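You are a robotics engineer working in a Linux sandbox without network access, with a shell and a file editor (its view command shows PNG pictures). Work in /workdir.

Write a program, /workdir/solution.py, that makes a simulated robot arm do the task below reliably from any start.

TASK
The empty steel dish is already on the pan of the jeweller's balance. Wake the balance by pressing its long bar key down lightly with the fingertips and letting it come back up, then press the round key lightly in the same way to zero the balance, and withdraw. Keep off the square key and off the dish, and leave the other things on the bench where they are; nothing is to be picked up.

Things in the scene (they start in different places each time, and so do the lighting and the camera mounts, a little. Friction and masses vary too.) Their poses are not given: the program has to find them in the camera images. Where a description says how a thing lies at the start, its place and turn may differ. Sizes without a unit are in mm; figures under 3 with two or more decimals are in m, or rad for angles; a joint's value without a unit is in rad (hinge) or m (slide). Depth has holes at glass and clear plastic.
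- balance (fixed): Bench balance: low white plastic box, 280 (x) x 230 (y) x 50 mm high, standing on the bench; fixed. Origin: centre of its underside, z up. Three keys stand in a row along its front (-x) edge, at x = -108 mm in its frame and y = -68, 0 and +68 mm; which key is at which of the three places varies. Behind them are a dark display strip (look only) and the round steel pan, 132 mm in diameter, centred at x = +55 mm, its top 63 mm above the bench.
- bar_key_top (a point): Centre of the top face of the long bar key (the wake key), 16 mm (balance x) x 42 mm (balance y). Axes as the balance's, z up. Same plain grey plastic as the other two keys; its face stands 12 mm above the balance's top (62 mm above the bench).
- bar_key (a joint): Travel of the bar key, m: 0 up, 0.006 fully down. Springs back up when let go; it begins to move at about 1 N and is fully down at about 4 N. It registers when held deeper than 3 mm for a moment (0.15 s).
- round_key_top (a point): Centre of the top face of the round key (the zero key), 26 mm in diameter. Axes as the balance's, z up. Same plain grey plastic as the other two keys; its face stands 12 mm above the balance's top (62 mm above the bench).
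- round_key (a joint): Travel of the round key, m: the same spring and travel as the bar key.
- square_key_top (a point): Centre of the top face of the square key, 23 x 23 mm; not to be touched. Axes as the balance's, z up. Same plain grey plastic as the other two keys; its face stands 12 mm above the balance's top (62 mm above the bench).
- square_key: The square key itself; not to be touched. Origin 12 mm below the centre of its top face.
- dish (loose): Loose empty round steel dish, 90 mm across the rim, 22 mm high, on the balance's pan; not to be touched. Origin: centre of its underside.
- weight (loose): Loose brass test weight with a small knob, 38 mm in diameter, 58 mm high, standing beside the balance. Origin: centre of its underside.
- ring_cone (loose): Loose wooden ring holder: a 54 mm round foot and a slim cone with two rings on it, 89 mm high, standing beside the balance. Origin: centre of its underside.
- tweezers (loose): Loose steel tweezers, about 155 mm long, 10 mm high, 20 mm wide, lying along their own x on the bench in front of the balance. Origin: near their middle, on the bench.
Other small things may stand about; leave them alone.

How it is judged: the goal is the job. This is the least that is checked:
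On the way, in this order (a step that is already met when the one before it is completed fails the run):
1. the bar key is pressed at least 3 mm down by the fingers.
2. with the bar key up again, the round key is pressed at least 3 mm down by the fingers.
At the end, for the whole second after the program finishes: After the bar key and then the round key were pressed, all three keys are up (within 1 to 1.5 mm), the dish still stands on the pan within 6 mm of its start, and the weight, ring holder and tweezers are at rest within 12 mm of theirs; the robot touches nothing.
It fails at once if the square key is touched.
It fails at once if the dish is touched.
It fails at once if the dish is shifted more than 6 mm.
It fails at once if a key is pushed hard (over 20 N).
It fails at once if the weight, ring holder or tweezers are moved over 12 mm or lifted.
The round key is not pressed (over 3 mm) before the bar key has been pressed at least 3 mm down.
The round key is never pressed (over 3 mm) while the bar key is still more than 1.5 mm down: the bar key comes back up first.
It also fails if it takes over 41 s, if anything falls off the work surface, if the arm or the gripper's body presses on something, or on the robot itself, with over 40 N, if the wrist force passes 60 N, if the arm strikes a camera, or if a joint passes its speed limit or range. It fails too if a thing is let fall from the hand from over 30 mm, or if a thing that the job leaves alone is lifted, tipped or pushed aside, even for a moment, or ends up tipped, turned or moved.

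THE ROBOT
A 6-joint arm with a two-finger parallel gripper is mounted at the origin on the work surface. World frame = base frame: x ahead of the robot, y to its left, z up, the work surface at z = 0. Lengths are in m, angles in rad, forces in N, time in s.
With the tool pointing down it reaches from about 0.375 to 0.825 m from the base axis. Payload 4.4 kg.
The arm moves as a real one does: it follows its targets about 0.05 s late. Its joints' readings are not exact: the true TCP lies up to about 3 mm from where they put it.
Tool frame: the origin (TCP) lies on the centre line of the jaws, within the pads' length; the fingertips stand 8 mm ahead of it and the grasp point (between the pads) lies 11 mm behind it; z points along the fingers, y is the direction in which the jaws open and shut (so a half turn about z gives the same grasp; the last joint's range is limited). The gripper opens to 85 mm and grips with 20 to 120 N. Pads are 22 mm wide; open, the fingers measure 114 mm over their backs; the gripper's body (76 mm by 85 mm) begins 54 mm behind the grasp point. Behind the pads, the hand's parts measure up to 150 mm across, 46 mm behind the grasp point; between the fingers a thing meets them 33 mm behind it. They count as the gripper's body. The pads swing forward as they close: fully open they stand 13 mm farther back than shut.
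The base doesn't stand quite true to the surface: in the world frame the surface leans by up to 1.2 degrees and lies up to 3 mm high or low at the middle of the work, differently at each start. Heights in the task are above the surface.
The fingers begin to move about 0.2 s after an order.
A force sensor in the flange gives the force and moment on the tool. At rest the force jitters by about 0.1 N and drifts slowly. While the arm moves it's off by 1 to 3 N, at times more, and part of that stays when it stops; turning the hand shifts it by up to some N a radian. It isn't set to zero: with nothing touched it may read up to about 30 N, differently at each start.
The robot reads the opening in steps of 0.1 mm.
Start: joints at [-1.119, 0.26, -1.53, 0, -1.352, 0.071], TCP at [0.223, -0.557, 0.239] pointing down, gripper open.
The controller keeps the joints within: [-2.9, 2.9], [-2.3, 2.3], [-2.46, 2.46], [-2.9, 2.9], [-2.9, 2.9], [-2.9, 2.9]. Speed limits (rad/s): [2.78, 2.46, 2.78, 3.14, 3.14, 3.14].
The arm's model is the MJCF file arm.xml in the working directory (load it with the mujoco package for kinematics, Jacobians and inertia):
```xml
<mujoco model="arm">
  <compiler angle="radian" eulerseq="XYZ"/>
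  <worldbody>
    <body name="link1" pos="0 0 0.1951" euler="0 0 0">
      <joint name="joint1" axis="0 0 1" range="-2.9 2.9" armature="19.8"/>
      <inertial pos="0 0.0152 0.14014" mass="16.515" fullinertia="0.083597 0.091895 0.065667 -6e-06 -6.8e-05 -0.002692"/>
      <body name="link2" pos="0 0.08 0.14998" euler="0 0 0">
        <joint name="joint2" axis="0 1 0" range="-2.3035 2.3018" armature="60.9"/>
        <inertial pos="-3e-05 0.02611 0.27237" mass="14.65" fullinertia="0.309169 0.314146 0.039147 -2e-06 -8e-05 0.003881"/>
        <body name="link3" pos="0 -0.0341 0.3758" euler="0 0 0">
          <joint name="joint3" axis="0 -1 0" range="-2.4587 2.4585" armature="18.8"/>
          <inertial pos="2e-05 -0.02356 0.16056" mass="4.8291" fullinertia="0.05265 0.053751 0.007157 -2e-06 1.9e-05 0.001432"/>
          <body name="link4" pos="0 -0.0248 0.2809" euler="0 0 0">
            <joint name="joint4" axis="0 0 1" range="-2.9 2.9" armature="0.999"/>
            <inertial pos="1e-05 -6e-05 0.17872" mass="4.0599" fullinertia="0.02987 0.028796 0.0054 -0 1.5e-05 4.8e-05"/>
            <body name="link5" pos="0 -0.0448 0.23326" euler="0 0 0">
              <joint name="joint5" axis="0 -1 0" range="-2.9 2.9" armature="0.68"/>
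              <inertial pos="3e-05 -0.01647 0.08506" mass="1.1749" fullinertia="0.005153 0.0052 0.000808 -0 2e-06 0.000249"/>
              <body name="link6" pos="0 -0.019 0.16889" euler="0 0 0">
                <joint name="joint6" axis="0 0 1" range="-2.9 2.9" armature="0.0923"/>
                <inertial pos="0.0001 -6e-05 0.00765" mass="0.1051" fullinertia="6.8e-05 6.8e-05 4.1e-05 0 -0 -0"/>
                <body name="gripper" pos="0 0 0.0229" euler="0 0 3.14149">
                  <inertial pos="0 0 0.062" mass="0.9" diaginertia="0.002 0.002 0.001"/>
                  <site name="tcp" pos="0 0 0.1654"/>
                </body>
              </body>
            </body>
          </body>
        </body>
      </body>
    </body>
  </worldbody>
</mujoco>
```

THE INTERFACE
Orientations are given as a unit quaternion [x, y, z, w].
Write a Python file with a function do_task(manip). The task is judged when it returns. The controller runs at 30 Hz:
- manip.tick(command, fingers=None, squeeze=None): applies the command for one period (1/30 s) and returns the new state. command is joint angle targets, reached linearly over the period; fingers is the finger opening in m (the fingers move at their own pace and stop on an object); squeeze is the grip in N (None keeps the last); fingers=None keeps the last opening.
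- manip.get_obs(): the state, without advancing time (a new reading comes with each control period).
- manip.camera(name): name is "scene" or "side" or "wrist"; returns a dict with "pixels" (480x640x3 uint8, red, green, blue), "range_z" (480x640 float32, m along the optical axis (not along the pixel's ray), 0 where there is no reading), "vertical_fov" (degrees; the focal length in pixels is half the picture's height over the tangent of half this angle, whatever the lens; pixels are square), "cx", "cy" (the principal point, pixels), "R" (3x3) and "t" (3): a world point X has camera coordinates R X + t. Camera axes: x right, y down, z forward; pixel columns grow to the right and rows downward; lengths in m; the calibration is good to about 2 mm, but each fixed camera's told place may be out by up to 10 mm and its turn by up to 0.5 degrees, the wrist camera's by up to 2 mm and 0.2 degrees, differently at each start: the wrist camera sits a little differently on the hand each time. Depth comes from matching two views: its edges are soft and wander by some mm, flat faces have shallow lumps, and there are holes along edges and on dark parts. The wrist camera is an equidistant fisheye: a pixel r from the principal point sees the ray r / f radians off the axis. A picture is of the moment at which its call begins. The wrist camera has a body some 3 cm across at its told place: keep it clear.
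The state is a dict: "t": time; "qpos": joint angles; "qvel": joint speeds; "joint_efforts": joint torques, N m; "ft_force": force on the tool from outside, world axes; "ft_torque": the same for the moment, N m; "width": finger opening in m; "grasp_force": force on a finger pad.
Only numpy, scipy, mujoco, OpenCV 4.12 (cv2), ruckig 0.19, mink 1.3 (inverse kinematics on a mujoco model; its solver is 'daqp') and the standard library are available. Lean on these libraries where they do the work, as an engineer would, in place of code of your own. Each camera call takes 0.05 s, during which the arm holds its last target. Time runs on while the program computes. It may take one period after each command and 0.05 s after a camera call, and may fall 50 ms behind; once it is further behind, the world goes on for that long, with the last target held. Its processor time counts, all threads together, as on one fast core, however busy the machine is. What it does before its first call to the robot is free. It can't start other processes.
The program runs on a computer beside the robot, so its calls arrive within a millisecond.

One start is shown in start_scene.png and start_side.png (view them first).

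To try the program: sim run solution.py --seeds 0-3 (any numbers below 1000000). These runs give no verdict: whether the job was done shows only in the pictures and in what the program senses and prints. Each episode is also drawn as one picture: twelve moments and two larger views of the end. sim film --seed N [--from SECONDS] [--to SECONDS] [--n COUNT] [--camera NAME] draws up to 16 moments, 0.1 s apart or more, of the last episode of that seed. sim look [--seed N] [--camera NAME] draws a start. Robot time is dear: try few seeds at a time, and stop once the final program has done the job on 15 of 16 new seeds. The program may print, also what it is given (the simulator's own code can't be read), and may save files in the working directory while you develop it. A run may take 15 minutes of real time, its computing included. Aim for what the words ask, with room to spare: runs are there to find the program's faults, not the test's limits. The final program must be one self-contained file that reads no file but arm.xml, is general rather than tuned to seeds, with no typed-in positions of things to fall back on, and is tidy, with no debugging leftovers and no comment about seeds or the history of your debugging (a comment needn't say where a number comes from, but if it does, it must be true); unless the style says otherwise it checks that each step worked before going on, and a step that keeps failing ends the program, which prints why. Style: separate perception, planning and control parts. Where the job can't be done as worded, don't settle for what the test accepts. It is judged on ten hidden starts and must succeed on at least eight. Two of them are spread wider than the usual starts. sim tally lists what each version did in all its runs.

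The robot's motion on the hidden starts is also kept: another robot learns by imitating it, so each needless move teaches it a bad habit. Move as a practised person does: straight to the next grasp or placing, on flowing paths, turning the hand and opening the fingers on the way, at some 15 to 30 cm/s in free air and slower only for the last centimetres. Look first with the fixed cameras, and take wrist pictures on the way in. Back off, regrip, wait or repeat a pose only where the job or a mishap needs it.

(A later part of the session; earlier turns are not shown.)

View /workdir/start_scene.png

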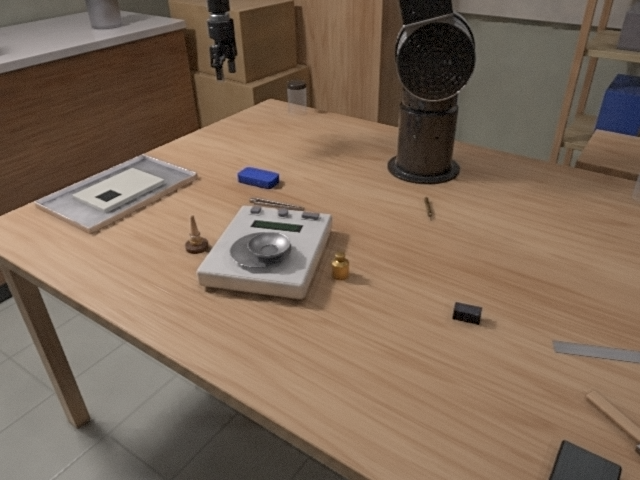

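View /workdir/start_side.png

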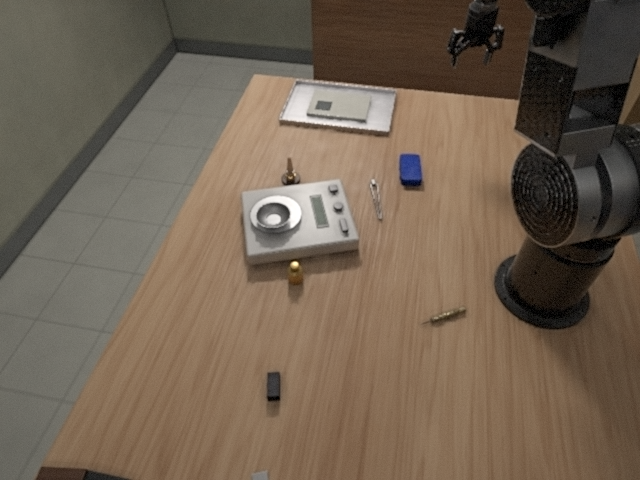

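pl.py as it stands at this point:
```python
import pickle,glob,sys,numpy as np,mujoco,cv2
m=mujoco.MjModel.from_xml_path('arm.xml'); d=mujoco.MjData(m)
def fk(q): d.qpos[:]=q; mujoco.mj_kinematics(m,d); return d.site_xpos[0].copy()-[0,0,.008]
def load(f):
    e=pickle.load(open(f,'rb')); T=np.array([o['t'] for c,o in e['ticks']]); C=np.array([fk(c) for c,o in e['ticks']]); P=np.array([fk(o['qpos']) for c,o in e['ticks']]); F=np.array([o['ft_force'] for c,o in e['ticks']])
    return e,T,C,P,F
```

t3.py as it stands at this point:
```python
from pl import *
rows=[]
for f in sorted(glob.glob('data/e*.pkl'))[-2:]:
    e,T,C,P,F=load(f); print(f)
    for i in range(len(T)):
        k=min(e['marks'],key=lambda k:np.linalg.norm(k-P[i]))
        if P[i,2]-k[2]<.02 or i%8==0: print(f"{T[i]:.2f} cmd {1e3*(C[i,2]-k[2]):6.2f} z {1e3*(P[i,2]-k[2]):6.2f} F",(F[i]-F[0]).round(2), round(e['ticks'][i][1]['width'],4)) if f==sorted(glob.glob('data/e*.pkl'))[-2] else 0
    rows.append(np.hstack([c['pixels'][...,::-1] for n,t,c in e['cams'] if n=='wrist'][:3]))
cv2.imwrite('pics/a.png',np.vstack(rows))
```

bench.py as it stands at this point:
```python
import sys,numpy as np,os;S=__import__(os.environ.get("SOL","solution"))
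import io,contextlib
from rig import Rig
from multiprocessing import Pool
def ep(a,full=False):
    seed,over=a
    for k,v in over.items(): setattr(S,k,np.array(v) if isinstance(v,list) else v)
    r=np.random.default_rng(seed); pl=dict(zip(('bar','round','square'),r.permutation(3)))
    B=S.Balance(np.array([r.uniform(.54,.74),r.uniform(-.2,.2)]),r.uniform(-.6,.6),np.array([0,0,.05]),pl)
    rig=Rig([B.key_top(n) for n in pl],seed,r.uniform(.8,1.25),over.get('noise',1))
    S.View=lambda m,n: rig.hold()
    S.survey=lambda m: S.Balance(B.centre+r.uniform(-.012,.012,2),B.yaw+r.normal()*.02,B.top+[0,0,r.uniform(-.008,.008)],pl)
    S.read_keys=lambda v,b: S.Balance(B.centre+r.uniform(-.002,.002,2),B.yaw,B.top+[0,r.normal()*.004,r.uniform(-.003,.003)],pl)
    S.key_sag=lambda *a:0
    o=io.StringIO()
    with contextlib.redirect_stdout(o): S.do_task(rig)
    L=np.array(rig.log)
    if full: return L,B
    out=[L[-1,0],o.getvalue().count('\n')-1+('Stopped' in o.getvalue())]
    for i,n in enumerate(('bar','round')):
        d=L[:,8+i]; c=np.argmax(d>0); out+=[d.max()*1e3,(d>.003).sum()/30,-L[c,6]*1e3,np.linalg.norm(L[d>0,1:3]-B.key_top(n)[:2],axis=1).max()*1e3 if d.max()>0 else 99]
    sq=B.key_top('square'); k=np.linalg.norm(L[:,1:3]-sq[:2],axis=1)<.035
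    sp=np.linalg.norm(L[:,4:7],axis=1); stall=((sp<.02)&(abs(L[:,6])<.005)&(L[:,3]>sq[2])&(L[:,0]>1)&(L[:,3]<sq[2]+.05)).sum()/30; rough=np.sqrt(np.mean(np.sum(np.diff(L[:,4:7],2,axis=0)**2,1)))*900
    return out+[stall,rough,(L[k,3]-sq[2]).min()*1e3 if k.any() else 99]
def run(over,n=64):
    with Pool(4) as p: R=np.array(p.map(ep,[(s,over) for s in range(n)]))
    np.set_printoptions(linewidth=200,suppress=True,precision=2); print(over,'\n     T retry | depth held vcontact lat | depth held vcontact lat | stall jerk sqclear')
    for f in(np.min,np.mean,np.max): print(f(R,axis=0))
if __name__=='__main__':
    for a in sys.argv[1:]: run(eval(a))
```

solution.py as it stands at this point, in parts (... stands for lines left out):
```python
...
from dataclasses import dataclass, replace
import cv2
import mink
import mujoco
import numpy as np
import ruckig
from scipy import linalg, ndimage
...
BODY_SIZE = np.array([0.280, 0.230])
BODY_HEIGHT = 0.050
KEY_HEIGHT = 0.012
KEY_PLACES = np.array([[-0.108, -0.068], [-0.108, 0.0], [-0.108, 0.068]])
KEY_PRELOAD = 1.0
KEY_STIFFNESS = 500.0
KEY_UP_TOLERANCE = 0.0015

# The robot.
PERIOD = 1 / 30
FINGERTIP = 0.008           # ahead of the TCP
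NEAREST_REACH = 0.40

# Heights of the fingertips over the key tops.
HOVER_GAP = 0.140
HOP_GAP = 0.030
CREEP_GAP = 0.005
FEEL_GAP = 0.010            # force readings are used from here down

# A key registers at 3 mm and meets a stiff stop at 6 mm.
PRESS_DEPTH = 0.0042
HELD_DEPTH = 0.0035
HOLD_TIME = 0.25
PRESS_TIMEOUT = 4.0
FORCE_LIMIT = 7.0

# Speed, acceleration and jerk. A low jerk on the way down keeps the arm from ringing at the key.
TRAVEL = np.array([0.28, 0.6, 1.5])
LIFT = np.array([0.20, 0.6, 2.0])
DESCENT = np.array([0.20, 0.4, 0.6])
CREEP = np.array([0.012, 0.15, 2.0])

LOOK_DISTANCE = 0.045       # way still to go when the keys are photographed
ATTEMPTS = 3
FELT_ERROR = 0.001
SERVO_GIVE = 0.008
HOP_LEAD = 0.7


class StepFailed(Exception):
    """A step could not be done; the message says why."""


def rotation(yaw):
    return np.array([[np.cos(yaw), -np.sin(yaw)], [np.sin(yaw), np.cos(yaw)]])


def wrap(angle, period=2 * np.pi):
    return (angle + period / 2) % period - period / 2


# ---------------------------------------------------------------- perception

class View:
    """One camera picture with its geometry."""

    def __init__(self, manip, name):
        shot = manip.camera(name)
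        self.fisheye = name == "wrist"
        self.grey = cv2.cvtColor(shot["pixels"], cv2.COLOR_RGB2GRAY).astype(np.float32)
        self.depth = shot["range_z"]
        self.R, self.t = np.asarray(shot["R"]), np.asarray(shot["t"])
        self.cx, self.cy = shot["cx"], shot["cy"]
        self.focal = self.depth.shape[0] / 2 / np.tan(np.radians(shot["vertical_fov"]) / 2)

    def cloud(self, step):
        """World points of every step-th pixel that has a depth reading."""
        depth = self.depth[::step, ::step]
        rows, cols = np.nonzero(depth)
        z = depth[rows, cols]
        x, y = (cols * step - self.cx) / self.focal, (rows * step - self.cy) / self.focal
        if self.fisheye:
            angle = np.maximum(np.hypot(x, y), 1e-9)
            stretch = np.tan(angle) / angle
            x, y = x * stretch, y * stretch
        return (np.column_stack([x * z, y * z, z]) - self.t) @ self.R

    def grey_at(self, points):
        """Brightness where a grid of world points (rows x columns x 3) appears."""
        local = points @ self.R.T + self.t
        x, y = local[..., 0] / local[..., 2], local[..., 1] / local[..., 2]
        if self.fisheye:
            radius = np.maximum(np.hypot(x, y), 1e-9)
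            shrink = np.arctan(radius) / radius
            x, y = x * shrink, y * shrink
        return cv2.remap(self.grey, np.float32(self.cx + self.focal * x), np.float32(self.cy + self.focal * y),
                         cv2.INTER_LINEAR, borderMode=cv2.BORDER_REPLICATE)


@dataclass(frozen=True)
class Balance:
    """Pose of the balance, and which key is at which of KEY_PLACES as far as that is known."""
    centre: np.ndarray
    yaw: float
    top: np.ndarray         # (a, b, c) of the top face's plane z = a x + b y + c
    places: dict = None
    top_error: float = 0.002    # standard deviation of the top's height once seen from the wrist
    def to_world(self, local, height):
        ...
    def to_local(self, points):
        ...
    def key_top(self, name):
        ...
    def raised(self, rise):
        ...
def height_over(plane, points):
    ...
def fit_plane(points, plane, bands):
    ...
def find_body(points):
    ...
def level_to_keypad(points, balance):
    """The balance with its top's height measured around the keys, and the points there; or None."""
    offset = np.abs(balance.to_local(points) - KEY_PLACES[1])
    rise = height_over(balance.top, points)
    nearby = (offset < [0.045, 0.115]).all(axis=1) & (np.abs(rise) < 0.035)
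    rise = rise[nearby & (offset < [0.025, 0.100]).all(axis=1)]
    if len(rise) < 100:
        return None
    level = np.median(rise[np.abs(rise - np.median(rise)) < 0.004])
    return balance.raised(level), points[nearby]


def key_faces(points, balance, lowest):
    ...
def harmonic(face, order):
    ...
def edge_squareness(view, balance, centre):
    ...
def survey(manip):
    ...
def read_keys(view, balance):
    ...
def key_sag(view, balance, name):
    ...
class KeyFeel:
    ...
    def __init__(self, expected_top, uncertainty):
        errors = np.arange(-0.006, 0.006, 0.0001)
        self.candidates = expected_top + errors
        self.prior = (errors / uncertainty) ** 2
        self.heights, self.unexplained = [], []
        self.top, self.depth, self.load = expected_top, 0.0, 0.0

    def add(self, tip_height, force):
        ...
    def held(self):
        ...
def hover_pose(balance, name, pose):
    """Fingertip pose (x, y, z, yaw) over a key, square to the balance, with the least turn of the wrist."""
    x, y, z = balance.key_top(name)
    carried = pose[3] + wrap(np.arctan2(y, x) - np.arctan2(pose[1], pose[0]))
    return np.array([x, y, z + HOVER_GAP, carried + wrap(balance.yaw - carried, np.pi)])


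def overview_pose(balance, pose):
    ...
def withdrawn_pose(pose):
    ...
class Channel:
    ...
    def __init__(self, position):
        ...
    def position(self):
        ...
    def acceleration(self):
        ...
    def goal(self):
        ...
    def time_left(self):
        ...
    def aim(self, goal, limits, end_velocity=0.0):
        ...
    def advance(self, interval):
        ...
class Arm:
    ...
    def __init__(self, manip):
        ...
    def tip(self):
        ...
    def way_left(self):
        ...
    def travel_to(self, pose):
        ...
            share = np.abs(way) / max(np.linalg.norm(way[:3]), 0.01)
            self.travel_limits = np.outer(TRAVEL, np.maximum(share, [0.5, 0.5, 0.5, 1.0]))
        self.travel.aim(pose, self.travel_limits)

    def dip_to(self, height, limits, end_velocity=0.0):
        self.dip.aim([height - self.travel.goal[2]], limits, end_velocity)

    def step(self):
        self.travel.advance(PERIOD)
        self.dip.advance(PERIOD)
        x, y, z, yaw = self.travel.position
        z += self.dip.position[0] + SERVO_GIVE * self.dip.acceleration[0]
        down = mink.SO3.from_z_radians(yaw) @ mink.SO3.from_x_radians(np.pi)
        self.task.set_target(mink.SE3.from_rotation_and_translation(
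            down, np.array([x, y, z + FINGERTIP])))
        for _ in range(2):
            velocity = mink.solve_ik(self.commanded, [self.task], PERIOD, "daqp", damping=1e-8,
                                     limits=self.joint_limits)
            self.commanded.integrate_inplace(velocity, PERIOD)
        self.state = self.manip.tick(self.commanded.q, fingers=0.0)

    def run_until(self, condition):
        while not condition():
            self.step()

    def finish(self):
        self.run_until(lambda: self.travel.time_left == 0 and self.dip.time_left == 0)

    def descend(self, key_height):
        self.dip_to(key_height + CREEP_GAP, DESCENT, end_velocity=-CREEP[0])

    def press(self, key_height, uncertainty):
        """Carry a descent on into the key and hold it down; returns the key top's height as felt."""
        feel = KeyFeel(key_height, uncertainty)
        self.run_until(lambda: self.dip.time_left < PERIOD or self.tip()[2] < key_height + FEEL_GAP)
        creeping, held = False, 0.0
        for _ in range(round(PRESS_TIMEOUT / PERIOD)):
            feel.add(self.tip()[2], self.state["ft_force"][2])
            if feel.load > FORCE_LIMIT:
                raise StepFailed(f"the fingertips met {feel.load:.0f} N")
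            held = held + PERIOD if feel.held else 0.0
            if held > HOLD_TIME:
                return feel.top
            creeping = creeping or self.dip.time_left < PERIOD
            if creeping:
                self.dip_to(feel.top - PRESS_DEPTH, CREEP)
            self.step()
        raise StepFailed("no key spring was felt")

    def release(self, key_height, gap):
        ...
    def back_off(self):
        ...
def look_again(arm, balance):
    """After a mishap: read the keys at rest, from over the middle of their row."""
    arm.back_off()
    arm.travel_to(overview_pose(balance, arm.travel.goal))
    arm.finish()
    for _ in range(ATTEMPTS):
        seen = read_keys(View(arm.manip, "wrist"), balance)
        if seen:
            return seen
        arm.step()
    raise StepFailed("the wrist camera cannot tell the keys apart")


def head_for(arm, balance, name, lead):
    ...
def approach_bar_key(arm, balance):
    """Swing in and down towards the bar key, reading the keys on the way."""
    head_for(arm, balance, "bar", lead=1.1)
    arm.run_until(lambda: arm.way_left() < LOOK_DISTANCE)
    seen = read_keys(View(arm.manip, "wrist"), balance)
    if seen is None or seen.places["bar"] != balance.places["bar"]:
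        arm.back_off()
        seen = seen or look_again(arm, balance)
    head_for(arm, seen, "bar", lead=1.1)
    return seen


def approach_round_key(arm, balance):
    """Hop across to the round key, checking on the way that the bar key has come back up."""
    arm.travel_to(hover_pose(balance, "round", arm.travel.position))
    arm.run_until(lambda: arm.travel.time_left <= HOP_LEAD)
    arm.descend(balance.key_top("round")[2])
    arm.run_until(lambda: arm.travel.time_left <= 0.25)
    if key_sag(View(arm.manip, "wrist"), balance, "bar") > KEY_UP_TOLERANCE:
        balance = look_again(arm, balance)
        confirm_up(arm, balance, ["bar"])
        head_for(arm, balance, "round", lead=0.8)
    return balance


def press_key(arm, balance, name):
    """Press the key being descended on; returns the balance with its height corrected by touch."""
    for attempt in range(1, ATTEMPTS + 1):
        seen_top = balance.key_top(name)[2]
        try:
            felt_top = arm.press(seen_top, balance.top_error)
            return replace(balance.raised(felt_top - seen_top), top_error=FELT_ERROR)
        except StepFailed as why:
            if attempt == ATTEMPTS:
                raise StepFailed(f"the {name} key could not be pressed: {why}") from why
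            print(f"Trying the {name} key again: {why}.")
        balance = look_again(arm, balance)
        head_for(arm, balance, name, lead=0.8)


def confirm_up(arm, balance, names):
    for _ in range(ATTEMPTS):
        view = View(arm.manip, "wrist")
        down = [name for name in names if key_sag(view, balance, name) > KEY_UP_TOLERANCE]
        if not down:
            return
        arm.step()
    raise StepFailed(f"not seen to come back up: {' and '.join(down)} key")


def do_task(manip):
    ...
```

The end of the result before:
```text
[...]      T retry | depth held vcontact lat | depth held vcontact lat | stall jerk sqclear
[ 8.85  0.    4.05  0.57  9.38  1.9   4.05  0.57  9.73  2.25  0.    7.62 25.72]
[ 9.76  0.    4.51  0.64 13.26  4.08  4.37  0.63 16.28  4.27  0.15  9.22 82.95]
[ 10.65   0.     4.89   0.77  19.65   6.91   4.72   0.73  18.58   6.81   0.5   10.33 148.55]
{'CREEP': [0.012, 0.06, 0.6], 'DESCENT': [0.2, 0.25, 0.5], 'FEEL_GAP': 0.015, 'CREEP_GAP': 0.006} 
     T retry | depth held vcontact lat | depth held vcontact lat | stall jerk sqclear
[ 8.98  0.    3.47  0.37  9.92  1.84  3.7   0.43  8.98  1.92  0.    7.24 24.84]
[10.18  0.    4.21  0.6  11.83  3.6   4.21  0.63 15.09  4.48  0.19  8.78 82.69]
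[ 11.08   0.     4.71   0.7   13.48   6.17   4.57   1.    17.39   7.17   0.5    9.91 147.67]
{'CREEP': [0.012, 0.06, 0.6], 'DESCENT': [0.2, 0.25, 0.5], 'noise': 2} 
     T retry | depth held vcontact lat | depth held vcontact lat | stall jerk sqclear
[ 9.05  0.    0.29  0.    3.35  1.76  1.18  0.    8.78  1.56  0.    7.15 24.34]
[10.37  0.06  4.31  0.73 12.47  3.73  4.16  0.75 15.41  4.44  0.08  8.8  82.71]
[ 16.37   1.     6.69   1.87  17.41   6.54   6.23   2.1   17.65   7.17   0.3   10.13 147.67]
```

```bash
cd /workdir; python - <<'E'
s=open('solution.py').read()
a=s.index('# Heights of the fingertips'); b=s.index('class StepFailed')
s=s[:a]+'''# Heights of the fingertips over the key tops.
HOVER_GAP = 0.140
HOP_GAP = 0.030
FEEL_GAP = 0.010            # force readings are used from here down
CREEP_GAP = 0.005

# A key registers at 3 mm and meets a stiff stop at 6 mm.
PRESS_DEPTH = 0.0045
HELD_DEPTH = 0.0036
HOLD_TIME = 0.25
PRESS_TIMEOUT = 4.0
FORCE_LIMIT = 7.0

# Speed, acceleration and jerk. A low jerk on the way down keeps the arm from ringing at the key.
TRAVEL = np.array([0.28, 0.6, 1.5])
LIFT = np.array([0.20, 0.6, 2.0])
DESCENT = np.array([0.20, 0.25, 0.5])
CREEP = np.array([0.012, 0.06, 0.6])

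# Standard deviation of a key top's expected height: by sight, and after touching a neighbour.
SEEN_ERROR = 0.002
FELT_ERROR = 0.001

LOOK_DISTANCE = 0.045       # way still to go when the keys are photographed
ATTEMPTS = 3


'''+s[b:]
s=s.replace("NEAREST_REACH = 0.40\n","NEAREST_REACH = 0.40\nSERVO_GIVE = 0.008          # the arm trails its target by this many m per m/s^2 of vertical acceleration\n")
s=s.replace("top_error: float = 0.002    # standard deviation of the top's height once seen from the wrist","top_error: float = SEEN_ERROR").replace("HOP_LEAD","0.7")
open('solution.py','w').write(s)
E
cat > dev.py <<'E'
exec(open('/workdir/solution.py').read())
import pickle,time
class Log:
    def __init__(s,m): s.m=m; s.ticks=[]; s.cams=[]; s.last=None
    def get_obs(s): s.last=s.m.get_obs(); return s.last
    def tick(s,c,**k):
        o=s.m.tick(c,**k); s.ticks.append((np.array(c),o)); s.last=o; return o
    def camera(s,n):
        c=s.m.camera(n); s.cams.append((n,s.last['t'],c)); return c
_do=do_task; marks=[]; _rk=read_keys; _ks=key_sag; _pr=Arm.press; _sv=survey
def survey(m):
    b=_sv(m); print('survey',b.centre.round(3),round(b.yaw,2),b.places,b.key_top('bar').round(4)); return b
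def read_keys(v,b):
    b=_rk(v,b)
    if b: print('wrist',{k:int(x) for k,x in b.places.items()},round(b.yaw,2),b.key_top('bar').round(4)); marks[:]=[b.key_top('bar'),b.key_top('round')]
    else: print('wrist: doubt')
    return b
def key_sag(v,b,n):
    x=_ks(v,b,n); print('sag',n,round(x*1e3,2)); return x
def pr(s,h,u):
    x=_pr(s,h,u); print(f"press felt-expected {1e3*(x-h):.1f} depth {1e3*(x-s.tip()[2]):.1f} lateral {1e3*np.linalg.norm((s.tip()-s.travel.goal)[:2]):.1f}"); return x
Arm.press=pr
def do_task(m):
    m=Log(m); _do(m); T=np.array([o['t'] for c,o in m.ticks]); g=np.diff(T); print('gaps',[(round(t,2),round(x,3)) for t,x in zip(T[:-1][g>.04].tolist(),g[g>.04].tolist())],'first',round(T[0],2))
    pickle.dump(dict(ticks=m.ticks,cams=m.cams,marks=marks),open(f'/workdir/data/r{int(time.time()*1000)}.pkl','wb'))
E
sim run dev.py --seeds 0-3
```

```text
seed 0: ran (10.88 s)
  peaks (forces smoothed over 0.04 s; joint_speed as a share of its limit): {'wrist_N': 4.11, 'joint_speed': 0.22}
  printed:
    survey [ 0.603 -0.09 ] -0.38 {'bar': 1} [ 0.5029 -0.0492  0.063 ]
    wrist {'bar': 1, 'round': 2, 'square': 0} -0.38 [ 0.5053 -0.0525  0.0652]
    press felt-expected -0.9 depth 4.6 lateral 0.0
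    sag bar -0.02
    press felt-expected -0.4 depth 4.4 lateral 0.3
    sag bar 0.16
    sag round -0.1
    Done: the bar key and then the round key were pressed, and both are up again.
    gaps [(2.5, 0.083), (6.42, 0.083)] first 0.13
seed 1: ran (11.85 s)
  peaks (forces smoothed over 0.04 s; joint_speed as a share of its limit): {'wrist_N': 4.15, 'joint_speed': 0.24}
  printed:
    survey [0.645 0.123] 0.36 {'bar': 2} [0.5199 0.1494 0.0546]
    wrist {'bar': 2, 'round': 0, 'square': 1} 0.37 [0.5152 0.1539 0.0631]
    press felt-expected -1.5 depth 4.6 lateral 0.0
    sag bar 0.06
    press felt-expected 0.7 depth 4.4 lateral 0.2
    sag bar 0.03
    sag round -0.1
    Done: the bar key and then the round key were pressed, and both are up again.
    gaps [(3.17, 0.083), (7.42, 0.083)] first 0.13
seed 2: ran (11.22 s)
  peaks (forces smoothed over 0.04 s; joint_speed as a share of its limit): {'wrist_N': 4.18, 'joint_speed': 0.22}
  printed:
    survey [0.642 0.032] -0.33 {'bar': 1} [0.5398 0.0676 0.0523]
    wrist {'bar': 1, 'round': 0, 'square': 2} -0.32 [0.5301 0.0624 0.0632]
    press felt-expected -1.0 depth 4.8 lateral 0.0
    sag bar 0.05
    press felt-expected 0.2 depth 4.4 lateral 0.2
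    sag bar -0.28
    sag round -0.24
    Done: the bar key and then the round key were pressed, and both are up again.
    gaps [(2.9, 0.083), (6.85, 0.083)] first 0.13
seed 3: ran (10.82 s)
  peaks (forces smoothed over 0.04 s; joint_speed as a share of its limit): {'wrist_N': 3.96, 'joint_speed': 0.2}
  printed:
    survey [ 0.658 -0.023] 0.07 {'bar': 0} [ 0.555  -0.0979  0.0616]
    wrist {'bar': 0, 'round': 1, 'square': 2} 0.07 [ 0.5498 -0.0996  0.061 ]
    press felt-expected -1.2 depth 4.5 lateral 0.1
    sag bar 0.09
    press felt-expected -0.2 depth 4.4 lateral 0.2
    sag bar -0.05
    sag round -0.18
    Done: the bar key and then the round key were pressed, and both are up again.
    gaps [(2.43, 0.083), (6.38, 0.083)] first 0.13
seed 0 drawn, picture: /workdir/pics/film_10_0.png
seed 1 drawn, picture: /workdir/pics/film_10_1.png
seed 2 drawn, picture: /workdir/pics/film_10_2.png
seed 3 drawn, picture: /workdir/pics/film_10_3.png
4 run
```

View /workdir/pics/film_10_1.png

```bash
cd /workdir; cat > t12.py <<'E'
from pl import *
import solution as S,time
np.set_printoptions(linewidth=220,suppress=True,precision=2)
class M:
    def __init__(s,e): s.c=[c for n,t,c in e['cams']]
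    def camera(s,n): return s.c.pop(0)
fs=sorted(glob.glob('data/r*.pkl'))[-int(sys.argv[1]):]; rows=[]
for f in fs:
    e,T,C,P,F=load(f); mm=M(e); t0=time.process_time(); b0=S.survey(mm); t1=time.process_time(); v=S.View(mm,'wrist'); b=S.read_keys(v,b0); t2=time.process_time()
    if b is None: print(f,'doubt'); continue
    bb,pts=S.level_to_keypad(v.cloud(2),b); fa=S.key_faces(pts,bb,.008); o=[b.places[n] for n in('bar','round','square')]
    cen=np.array([x.mean(0) for x in fa]); 
    L=[]
    m2=M(e)
    for n in('side','scene'):
        w=S.View(m2,n); body=S.find_body(w.cloud(2)); kp=body and S.level_to_keypad(w.cloud(1),body); ff=kp and S.key_faces(kp[1],kp[0],.004)
        L.append(np.array([S.harmonic(ff[i],2) for i in o]) if ff else None)
    print(f[-9:],'fixed',*L,'h2',np.array([S.harmonic(fa[i],2) for i in o]),'h4',np.array([S.harmonic(fa[i],4) for i in o[1:]]),'edge',np.array([S.edge_squareness(v,b,S.KEY_PLACES[i]) for i in o[1:]]),'mis',(abs(cen-S.KEY_PLACES).max()*1e3).round(1),'err',((b0.key_top('bar')-b.key_top('bar'))*1e3).round(0),f'cpu {t1-t0:.3f} {t2-t1:.3f}')
    rows.append(np.hstack([cv2.resize(c['pixels'][...,::-1],None,fx=.6,fy=.6) for n,t,c in e['cams'] if n=='wrist'][:3]))
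cv2.imwrite('pics/a.png',np.vstack(rows[:6]))
if len(sys.argv)>2:
    e,T,C,P,F=load(fs[int(sys.argv[2])]); k=e['marks'][0]; V=np.gradient(P,T,axis=0)
    for i in range(0,len(T),3): print(f'{T[i]:.2f}',((P[i]-k)*1e3).round(1),(V[i]*1e3).round(),round(np.linalg.norm(V[i])*1e3),(F[i,2]-F[0,2]).round(1))
E
python t12.py 4 1
```

View /workdir/pics/a.png

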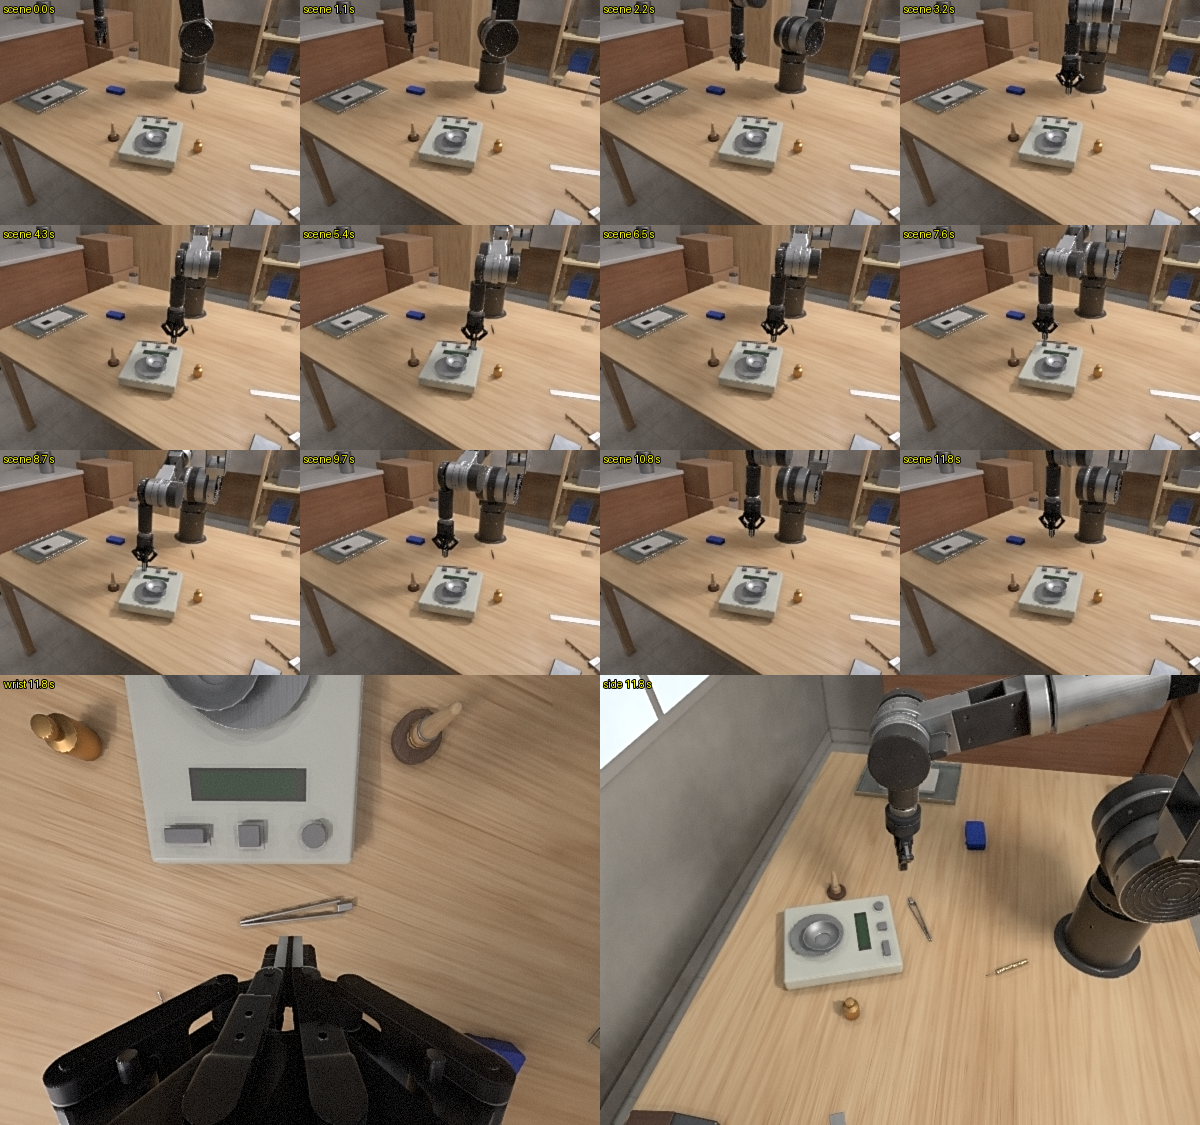

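```text
00577.pkl fixed [0.58 0.09 0.18] [0.63 0.12 0.27] h2 [ 0.74  0.   -0.  ] h4 [-0.    0.43] edge [-0.21  0.43] mis 1.1 err [-2.  3. -2.] cpu 0.413 0.065
01156.pkl fixed [0.79 0.22 0.09] [ 0.7  -0.02  0.08] h2 [0.76 0.05 0.01] h4 [-0.03  0.4 ] edge [-0.07  0.47] mis 1.1 err [ 5. -5. -9.] cpu 0.512 0.064
01241.pkl fixed [0.67 0.2  0.18] [0.66 0.02 0.06] h2 [0.76 0.02 0.02] h4 [-0.    0.32] edge [-0.01  0.5 ] mis 0.4 err [5. 2. 1.] cpu 0.543 0.064
01800.pkl fixed [0.7  0.03 0.05] [0.56 0.14 0.19] h2 [ 0.75 -0.03  0.02] h4 [0.05 0.36] edge [-0.04  0.49] mis 1.1 err [ 10.   5. -11.] cpu 0.365 0.048
0.13 [-292.3 -710.7  167.6] [-0. -0.  0.] 0 0.0
0.23 [-292.3 -710.7  167.6] [-0.  0.  0.] 0 0.1
0.33 [-292.4 -710.5  167.8] [-0. 11.  2.] 11 0.2
0.43 [-291.6 -707.1  167.3] [ 22.  55. -12.] 60 0.2
0.53 [-288.1 -699.   165.8] [ 46. 111. -15.] 121 0.9
0.63 [-282.3 -685.2  164.7] [ 69. 163.  -7.] 178 -1.1
0.73 [-274.5 -666.7  164.3] [ 87. 204.  -2.] 222 -2.2
0.83 [-265.1 -644.5  164.1] [100. 237.  -3.] 257 0.3
0.93 [-254.8 -619.6  163.6] [107. 256.  -6.] 278 -0.5
1.03 [-243.9 -593.6  162.8] [109. 261.  -8.] 283 1.8
1.13 [-233.  -567.6  161.9] [109. 258. -10.] 281 -0.4
1.23 [-222.2 -541.9  160.7] [108. 257. -13.] 279 0.2
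1.33 [-211.4 -516.1  159.3] [108. 258. -15.] 280 1.1
1.43 [-200.7 -490.3  157.9] [107. 258. -14.] 280 -1.7
1.53 [-189.9 -464.5  156.5] [108. 258. -13.] 279 0.5
1.63 [-179.1 -438.8  155.3] [108. 257. -13.] 279 -1.0
1.73 [-168.3 -413.   154. ] [108. 257. -13.] 279 -0.6
1.83 [-157.5 -387.3  152.7] [108. 258. -13.] 279 2.3
1.93 [-146.8 -361.5  151.4] [108. 258. -13.] 279 -0.4
2.03 [-136.  -335.7  150.1] [108. 258. -13.] 280 0.0
2.13 [-125.2 -309.9  149. ] [110. 257.  -5.] 280 -0.5
2.23 [-114.6 -284.1  148.7] [ 95. 260. -11.] 277 -0.4
2.33 [-106.3 -258.   146. ] [ 77. 261. -36.] 274 0.6
2.43 [ -97.7 -232.2  142.9] [ 99. 255. -22.] 275 -0.1
2.53 [ -87.  -206.7  141.5] [111. 254. -11.] 278 0.4
2.63 [ -75.9 -181.3  140.4] [109. 255. -12.] 277 1.0
2.73 [ -65.  -155.8  138.9] [108. 255. -16.] 277 1.3
2.83 [ -54.3 -130.3  137.1] [108. 255. -21.] 277 0.8
2.93 [ -43.4 -104.8  134.6] [109. 254. -30.] 278 1.6
3.03 [-32.6 -79.8 131. ] [105. 244. -45.] 269 0.0
3.13 [-22.5 -56.5 125.5] [ 95. 218. -66.] 246 1.3
3.28 [-13.3 -34.9 114.7] [ 50.  85. -61.] 115 -0.5
3.38 [ -6.5 -23.6 108.9] [ 69. 126. -65.] 158 0.0
3.48 [ -0.5 -12.3 100.8] [ 44.  90. -99.] 141 0.1
3.58 [ 2.1 -5.9 89.6] [  20.   45. -109.] 120 -1.6
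3.68 [ 5.  -2.2 80.6] [ 26.  28. -82.] 91 -0.9
3.78 [ 5.4 -0.6 71.3] [ -18.    8. -106.] 108 0.6
3.88 [ 2.6 -0.1 59.8] [ -28.    4. -122.] 125 0.2
3.98 [ 0.6  0.2 47.5] [ -11.    0. -122.] 122 -0.2
4.08 [ 0.1  0.1 35.6] [  -3.   -1. -114.] 114 0.0
4.18 [-0.3 -0.1 25.1] [ -5.  -2. -94.] 94 0.1
4.28 [-0.6 -0.2 17.1] [ -2.  -1. -65.] 65 -0.3
4.38 [-0.6 -0.2 12. ] [  2.   1. -38.] 38 0.2
4.48 [-0.2 -0.1  9.3] [  5.   2. -19.] 20 0.2
4.58 [0.3 0.1 7.8] [  4.   2. -13.] 14 0.5
4.68 [0.6 0.2 6.5] [  1.   0. -14.] 14 0.2
4.78 [0.4 0.2 5. ] [ -2.  -1. -16.] 16 0.2
4.88 [0.2 0.1 3.4] [ -1.  -0. -15.] 15 0.4
4.98 [0.1 0.  2. ] [ -1.  -0. -14.] 14 0.7
5.08 [0.  0.  0.7] [ -0.  -0. -12.] 12 0.4
5.18 [ 0.   0.  -0.6] [  0.   0. -12.] 12 1.0
5.28 [ 0.   0.  -1.7] [ -0.  -0. -12.] 12 1.2
5.38 [ 0.   0.  -2.9] [  0.  -0. -12.] 12 2.0
5.48 [ 0.   0.  -4.1] [ -0.  -0. -11.] 11 2.6
5.58 [-0. -0. -5.] [-0.  0. -7.] 7 3.1
5.68 [-0.  -0.  -5.5] [ 0.  0. -4.] 4 3.2
5.78 [-0.  -0.  -5.9] [-0. -0. -3.] 3 3.4
5.88 [-0.  -0.  -6.1] [ 0. -0. -0.] 0 3.5
5.98 [-0.  -0.  -6.1] [0. 0. 0.] 0 3.7
6.08 [-0.6 -0.2 -5.7] [-22.  -9.  14.] 28 3.4
6.18 [-3.2 -1.2 -2.8] [-22.  -8.  46.] 51 1.2
6.28 [-5.  -1.9  3.3] [-8. -3. 77.] 78 -0.9
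6.38 [-3.9 -1.5 12.6] [ 28.  11. 102.] 106 -0.4
6.48 [-0.3 -0.3 22.1] [36. -0. 77.] 85 -0.4
6.58 [ 2.8 -3.7 27.7] [ 31. -70.  34.] 84 0.8
6.68 [  6.7 -13.9  29.8] [  49. -131.   19.] 141 -0.1
6.78 [ 12.7 -29.   31.4] [  66. -167.    7.] 180 -0.3
6.88 [ 19.3 -46.7  31.1] [  65. -182.   -9.] 194 -0.2
6.98 [ 25.8 -65.1  30. ] [  66. -184.  -12.] 195 -0.0
7.08 [ 32.5 -83.1  28.8] [  66. -174.  -12.] 187 0.7
7.18 [ 38.8 -99.6  27.4] [  57. -152.  -17.] 163 -0.7
7.28 [  43.5 -113.    25.1] [  35. -114.  -30.] 123 -0.1
7.38 [  45.6 -122.    21.5] [  7. -65. -42.] 78 0.5
7.53 [  46.4 -125.9   15.9] [ 15.   1. -21.] 25 -0.2
7.63 [  48.5 -126.    14.3] [ 21.  -2. -16.] 27 0.2
7.73 [  50.3 -126.    12.4] [ 14.   1. -22.] 26 1.0
7.83 [  51.3 -126.    10. ] [  7.  -0. -25.] 26 0.9
7.93 [  51.9 -126.1    7.4] [  5.  -1. -24.] 24 0.6
8.03 [  52.  -126.3    5.2] [ -8.  -3. -25.] 26 0.5
8.13 [  50.5 -126.6    2.6] [-16.  -3. -23.] 28 0.4
8.23 [  49.4 -126.8    0.8] [ -6.  -1. -14.] 15 -0.1
8.33 [  49.2 -126.8   -0.3] [  1.   0. -10.] 10 0.4
8.43 [  49.3 -126.8   -1.4] [  0.  -0. -12.] 12 0.2
8.53 [  49.3 -126.8   -2.8] [ -1.  -0. -14.] 14 1.6
8.63 [  49.2 -126.8   -4.2] [ -1.  -0. -13.] 13 2.3
8.73 [  49.1 -126.9   -5.3] [-1. -0. -8.] 8 2.4
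8.83 [  49.1 -126.9   -5.9] [-0. -0. -4.] 4 3.2
8.93 [  49.1 -126.9   -6.2] [-0.  0. -4.] 4 3.0
9.03 [  49.1 -126.9   -6.5] [-0. -0. -1.] 1 3.2
9.13 [  49.  -126.9   -6.5] [0. 0. 0.] 0 3.1
9.23 [  49.  -126.9   -6.5] [-12.  -1.   4.] 12 3.0
9.33 [  45.3 -127.3   -4.3] [-44.  -5.  47.] 65 1.5
9.43 [  41.8 -127.8    3.5] [-17.  -2. 113.] 114 -0.6
9.53 [  42.4 -127.7   18.8] [ 24.   3. 189.] 191 -1.1
9.63 [  45.1 -127.4   39.8] [ 14.   2. 216.] 217 -0.0
9.73 [  43.4 -127.6   60.6] [-43.  -5. 206.] 210 0.1
9.83 [  39.2 -128.1   82.7] [-45.  -6. 228.] 233 0.7
9.93 [  32.1 -129.   103.9] [-97. -12. 189.] 213 -0.1
10.03 [  21.1 -130.3  120.5] [-113.  -14.  144.] 184 0.3
10.13 [  10.2 -131.7  132.7] [-102.  -12.  103.] 145 0.8
10.23 [   1.3 -132.3  141.1] [-76.   2.  58.] 96 1.8
10.33 [  -5.2 -131.6  143.8] [-52.   9.  -1.] 53 0.5
10.43 [  -8.9 -130.8  142.2] [-20.   7. -16.] 27 1.1
```

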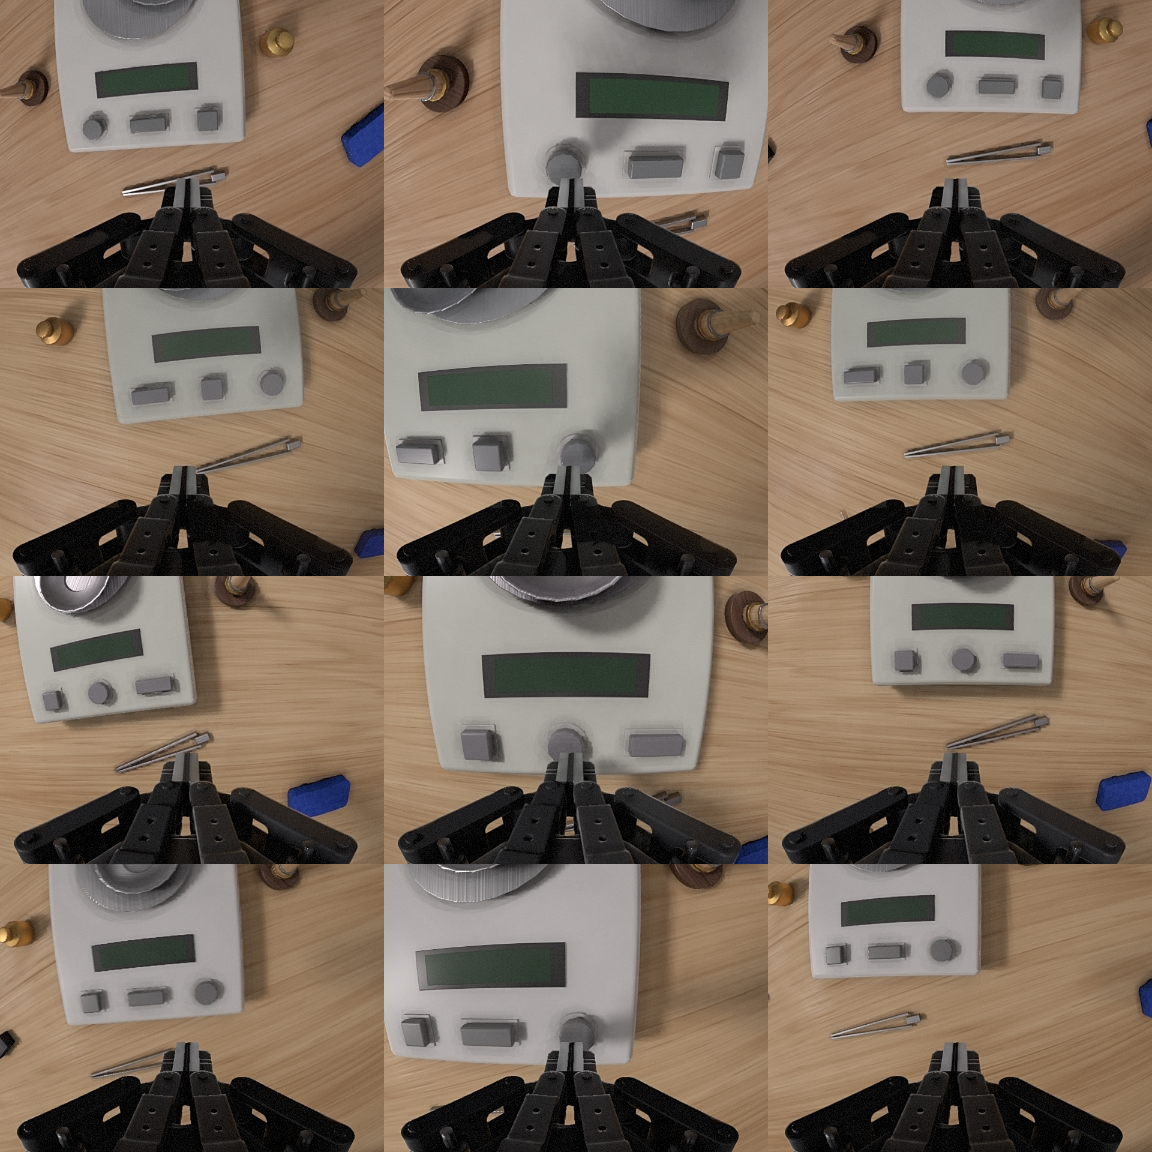

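```bash
cd /workdir; python - <<'E'
s=open('solution.py').read()
s=s.replace('''LOOK_DISTANCE = 0.045       # way still to go when the keys are photographed
''','''# Time before arriving over a key at which the hand starts down: from hover height, and in a hop.
SWING_LEAD = 1.1
HOP_LEAD = 0.7

LOOK_DISTANCE = 0.045       # way still to go when the keys are photographed
''')
s=s.replace('lead=1.1','SWING_LEAD').replace('lead=0.8','SWING_LEAD')
s=s.replace('''    arm.travel_to(hover_pose(balance, "round", arm.travel.position))
    arm.run_until(lambda: arm.travel.time_left <= 0.7)
    arm.descend(balance.key_top("round")[2])
''','''    head_for(arm, balance, "round", HOP_LEAD)
''')
s=s.replace("returns the key top's height as felt.","returns what was felt.").replace("                return feel.top\n","                return feel\n")
s=s.replace('''            felt_top = arm.press(seen_top, balance.top_error)
            return replace(balance.raised(felt_top - seen_top), top_error=FELT_ERROR)
''','''            feel = arm.press(seen_top, balance.top_error)
            print(f"The {name} key is held {feel.depth * 1000:.1f} mm down with {feel.load:.1f} N.")
            return replace(balance.raised(feel.top - seen_top), top_error=FELT_ERROR)
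''')
s=s.replace('''    arm.back_off()
    arm.travel_to(overview''','''    print("Taking a second look at the keys.")
    arm.back_off()
    arm.travel_to(overview''')
s=s.replace('''def confirm_up(arm, balance, names):
''','''def confirm_up(arm, balance, names):
    """Check in a wrist picture that the named keys stand at their rest height."""
''')
s=s.replace('''    def descend(self, key_height):
''','''    def descend(self, key_height):
        """Start down towards a key, slowing to a creep just above it."""
''').replace('''    def step(self):
''','''    def step(self):
        """Advance both motions by one control period."""
''')
open('solution.py','w').write(s)
b=open('bench.py').read().replace("count('\\n')-1+","count('\\n')-3+").replace("r.uniform(.54,.74),r.uniform(-.2,.2)]),r.uniform(-.6,.6)","r.uniform(.52,.82),r.uniform(-.3,.3)]),r.uniform(-1.1,1.1)")
b=b.replace("    S.key_sag=lambda *a:0\n","""    S.key_sag=lambda *a:0
    fault=over.get('fault'); rk=S.read_keys; n=[0]
    def once(bad,good):
        def f(*a): n[0]+=1; return (bad if n[0]==1 else good)(*a)
        return f
    if fault=='doubt': S.read_keys=once(lambda *a:None,rk)
    if fault=='bar': sv=S.survey; S.survey=lambda m:S.replace(sv(m),places={'bar':pl['square']})
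    if fault=='sag': S.key_sag=once(lambda *a:1,lambda *a:0)
    if fault=='miss': S.read_keys=once(lambda *a:rk(*a).raised(.015),rk)
""")
open('bench.py','w').write(b)
E
export OMP_NUM_THREADS=1; python -c "
from bench import *
run({},400)
for f in('doubt','bar','sag','miss'): run(dict(fault=f),32)"
cat > t13.py <<'E'
import pickle,glob,numpy as np,solution as S
class M:
    def __init__(s,cs,a,drop): s.cs=cs; s.a=a; s.drop=drop
    def camera(s,n):
        c=dict(s.cs[n]); Z=np.eye(3); Z[:2,:2]=S.rotation(s.a); c['R']=c['R']@Z.T
        if n==s.drop: c['range_z']=c['range_z']*0
        return c
for f in sorted(glob.glob('data/r*.pkl')):
    cs={}
    for n,t,c in pickle.load(open(f,'rb'))['cams']: cs.setdefault(n,c)
    m=M(cs,0,None); ref=S.read_keys(S.View(m,'wrist'),S.survey(m)); ok=tot=0
    for a in np.linspace(-3,3,13):
        for drop in(None,'side','scene'):
            m=M(cs,a,drop); b0=S.survey(m); b=S.read_keys(S.View(m,'wrist'),b0); tot+=1
            ok+= b is not None and b.places==ref.places and b0.places['bar']==ref.places['bar'] and np.linalg.norm(b.key_top('bar')[:2]-S.rotation(a)@ref.key_top('bar')[:2])<.001
    m=M(cs,0,None); v=S.View(m,'wrist'); r=np.random.default_rng(0); res=[0,0,0]
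    for i in range(100):
        b=S.read_keys(v,S.Balance(ref.centre+r.uniform(-.03,.03,2),ref.yaw+r.uniform(-.08,.08),ref.top+[0,0,r.uniform(-.02,.02)]))
        res[1 if b is None else 0 if b.places==ref.places and np.linalg.norm(b.key_top('round')-ref.key_top('round'))<.002 else 2]+=1
    print(ok,tot,'perturbed ok/doubt/wrong',res)
E
python t13.py
```

```text
{} 
     T retry | depth held vcontact lat | depth held vcontact lat | stall jerk sqclear
[   8.42    0.      3.54    0.5     8.33    1.8     3.5     0.23    4.2     2.2     0.      7.36 -103.95]
[ 9.91  0.01  4.63  0.64 12.79  4.09  4.85  0.63 17.56  4.95  0.14 16.88 81.89]
[  15.63    4.     46.73    0.93   19.89   17.25  163.37    0.93  464.61   18.04    0.57 3266.69  148.56]
{'fault': 'doubt'} 
     T retry | depth held vcontact lat | depth held vcontact lat | stall jerk sqclear
[10.53  1.    4.17  0.57 11.06  2.19  3.87  0.5  10.07  2.34  0.    7.23 24.72]
[12.44  1.    4.53  0.63 12.83  3.51  4.45  0.63 16.27  4.34  0.12  8.27 86.07]
[ 13.9    1.     4.81   0.73  15.25   5.75   4.83   0.77  18.58   7.03   0.3    9.8  146.89]
{'fault': 'bar'} 
     T retry | depth held vcontact lat | depth held vcontact lat | stall jerk sqclear
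[10.25  0.    4.23  0.57 10.89  2.19  3.84  0.53 13.17  2.34  0.    7.58 24.56]
[11.74  0.    4.54  0.63 12.77  3.51  4.47  0.63 16.25  4.32  0.12  8.51 78.98]
[ 13.35   0.     4.83   0.7   14.58   5.94   4.89   0.77  18.58   6.98   0.3    9.92 109.58]
{'fault': 'sag'} 
     T retry | depth held vcontact lat | depth held vcontact lat | stall jerk sqclear
[11.62  1.    4.15  0.57  9.63  2.2   4.05  0.57 10.89  2.41  0.07  6.76 24.92]
[13.54  1.    4.51  0.63 12.89  3.5   4.48  0.61 12.7   4.59  0.21  8.11 86.13]
[ 15.28   1.     4.74   0.73  17.91   5.95   4.77   0.73  18.76   7.01   0.33   9.51 146.89]
{'fault': 'miss'} 
     T retry | depth held vcontact lat | depth held vcontact lat | stall jerk sqclear
[11.42  0.    0.    0.   -0.   99.    0.    0.   -0.    0.97  1.57  6.62 27.7 ]
[12.76  0.    0.    0.    0.   99.    1.59  0.11  6.52 33.17  2.42  7.65 88.16]
[ 14.42   0.     0.     0.     0.    99.     4.43   0.77  12.76  99.     4.03   8.94 146.89]
39 39 perturbed ok/doubt/wrong [85, 14, 1]
39 39 perturbed ok/doubt/wrong [81, 19, 0]
39 39 perturbed ok/doubt/wrong [88, 12, 0]
39 39 perturbed ok/doubt/wrong [86, 14, 0]
```

```bash
cd /workdir; python - <<'E'
s=open('solution.py').read()
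a=s.index('        self.heights, self.unexplained = [], []'); b=s.index('    @property\n    def held')
s=s[:a]+'''        self.heights, self.forces = np.empty(0), np.empty(0)
        self.top, self.depth, self.load = expected_top, 0.0, 0.0

    def add(self, tip_height, force):
        self.heights, self.forces = np.append(self.heights, tip_height), np.append(self.forces, force)
        if len(self.heights) < 2:
            return
        depths = np.maximum(self.candidates - self.heights[:, None], 0.0)
        spring = KEY_PRELOAD * np.minimum(depths / 0.0003, 1.0) + KEY_STIFFNESS * depths
        residuals = (self.forces - self.forces[0])[:, None] - spring
        noise = 0.2 + 5.0 * np.abs(np.gradient(self.heights, PERIOD))
        correlation = linalg.toeplitz(0.9 ** np.arange(len(noise))) + 0.7 * np.eye(len(noise))
        covariance = np.outer(noise, noise) * correlation + 100.0
        best = np.argmin(np.sum(residuals * np.linalg.solve(covariance, residuals), axis=0) + self.prior)
        in_air = max(np.count_nonzero(depths[:, best] == 0), 1)
        self.top, self.depth = self.candidates[best], depths[-1, best]
        self.load = force - np.median(self.forces[:in_air][-12:])

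'''+s[b:]
s=s.replace("[0.045, 0.115]","[0.055, 0.130]")
s=s.replace("NEAREST_REACH = 0.40\n","NEAREST_REACH = 0.40\nFARTHEST_REACH = 0.83\n")
s=s.replace("    carried = pose[3]",'''    if np.hypot(x, y) > FARTHEST_REACH:
        raise StepFailed(f"the {name} key is out of reach")
    carried = pose[3]''')
open('solution.py','w').write(s)
b=open('bench.py').read().replace("r.uniform(.52,.82),r.uniform(-.3,.3)","r.uniform(.50,.77),r.uniform(-.27,.27)")
open('bench.py','w').write(b)
E
export OMP_NUM_THREADS=1; python -c "
from bench import *
with Pool(4) as p: R=np.array(p.map(ep,[(s,{}) for s in range(400)]))
np.set_printoptions(linewidth=200,suppress=True,precision=2)
print(np.percentile(R,[0,1,50,99,100],axis=0))
for i in np.nonzero((R[:,1]!=0)|(R[:,[2,6]].max(1)>5.5)|(R[:,[2,6]].min(1)<3.5)|(R[:,[5,9]].max(1)>10))[0]:
    L,B=ep((i,{}),True); print(i,R[i],[np.hypot(*B.key_top(n)[:2]).round(3) for n in('bar','round')])
run(dict(fault='miss'),32)
with Pool(4) as p: R=np.array(p.map(ep,[(s,dict(noise=2)) for s in range(100)]))
print('noise x2: bad',((R[:,[3,7]].min(1)<.15)|(R[:,[2,6]].max(1)>6.3)).sum(),'retries',(R[:,1]>0).sum())
"; python t13.py
cat > t14.py <<'E'
from pl import *
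import solution as S
for f in sorted(glob.glob('data/[er]*.pkl')):
    e,T,C,P,F=load(f); out=[]
    for k in e['marks']:
        near=(np.linalg.norm(P[:,:2]-k[:2],axis=1)<.015)&(P[:,2]<k[2]+.01); i=np.argmax(near); fe=S.KeyFeel(k[2],.002)
        while near[i] and not(fe.depth>.0043): fe.add(P[i,2],F[i,2]); i+=1
        out+=[round((fe.top-k[2])*1e3,1),round(fe.load,1)]
    print(f,*out)
E
python t14.py
```

```text
[[  6.08   0.     3.85   0.5    8.69   1.84   0.     0.     0.     2.37   0.     7.31  21.92]
 [  8.48   0.     4.13   0.57   9.81   2.06   3.81   0.53  12.92   2.47   0.     7.61  23.65]
 [  9.78   0.     4.53   0.63  12.33   4.06   4.45   0.63  16.68   4.94   0.13   8.88  99.  ]
 [ 11.22   0.     4.94   0.97  18.39   6.22   4.93   0.83  20.28   7.75   0.4   10.69 146.96]
 [ 11.32   0.     5.25   1.53  19.57   6.73   5.22   1.2   22.55  99.     0.5   11.22 147.98]]
126 [ 6.08  0.    4.48  0.63 13.94  5.44  0.    0.    0.   99.    0.    8.16 99.  ] [np.float64(0.706), np.float64(0.842)]
{'fault': 'miss'} 
     T retry | depth held vcontact lat | depth held vcontact lat | stall jerk sqclear
[16.17  2.    4.18  0.57 11.17  1.77  4.15  0.57 13.59  2.81  2.57  6.43 23.95]
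[17.83  2.    4.46  0.64 13.07  3.79  4.52  0.63 16.53  4.73  2.78  7.1  85.82]
[ 19.53   2.     4.81   1.2   14.56   5.97   5.02   0.8   19.41   7.05   3.03   8.74 146.97]
noise x2: bad 8 retries 8
39 39 perturbed ok/doubt/wrong [86, 14, 0]
39 39 perturbed ok/doubt/wrong [81, 19, 0]
39 39 perturbed ok/doubt/wrong [89, 11, 0]
39 39 perturbed ok/doubt/wrong [86, 14, 0]
data/e1799217355634.pkl -1.2 2.9 -0.9 3.5
data/e1799217356570.pkl -0.8 3.3 -0.2 2.9
data/r1799218000577.pkl -0.9 3.1 -1.3 2.9
data/r1799218001156.pkl -1.5 2.8 -0.8 2.9
data/r1799218001241.pkl -1.2 2.9 -1.4 3.0
data/r1799218001800.pkl -1.2 3.5 -0.8 3.1
```

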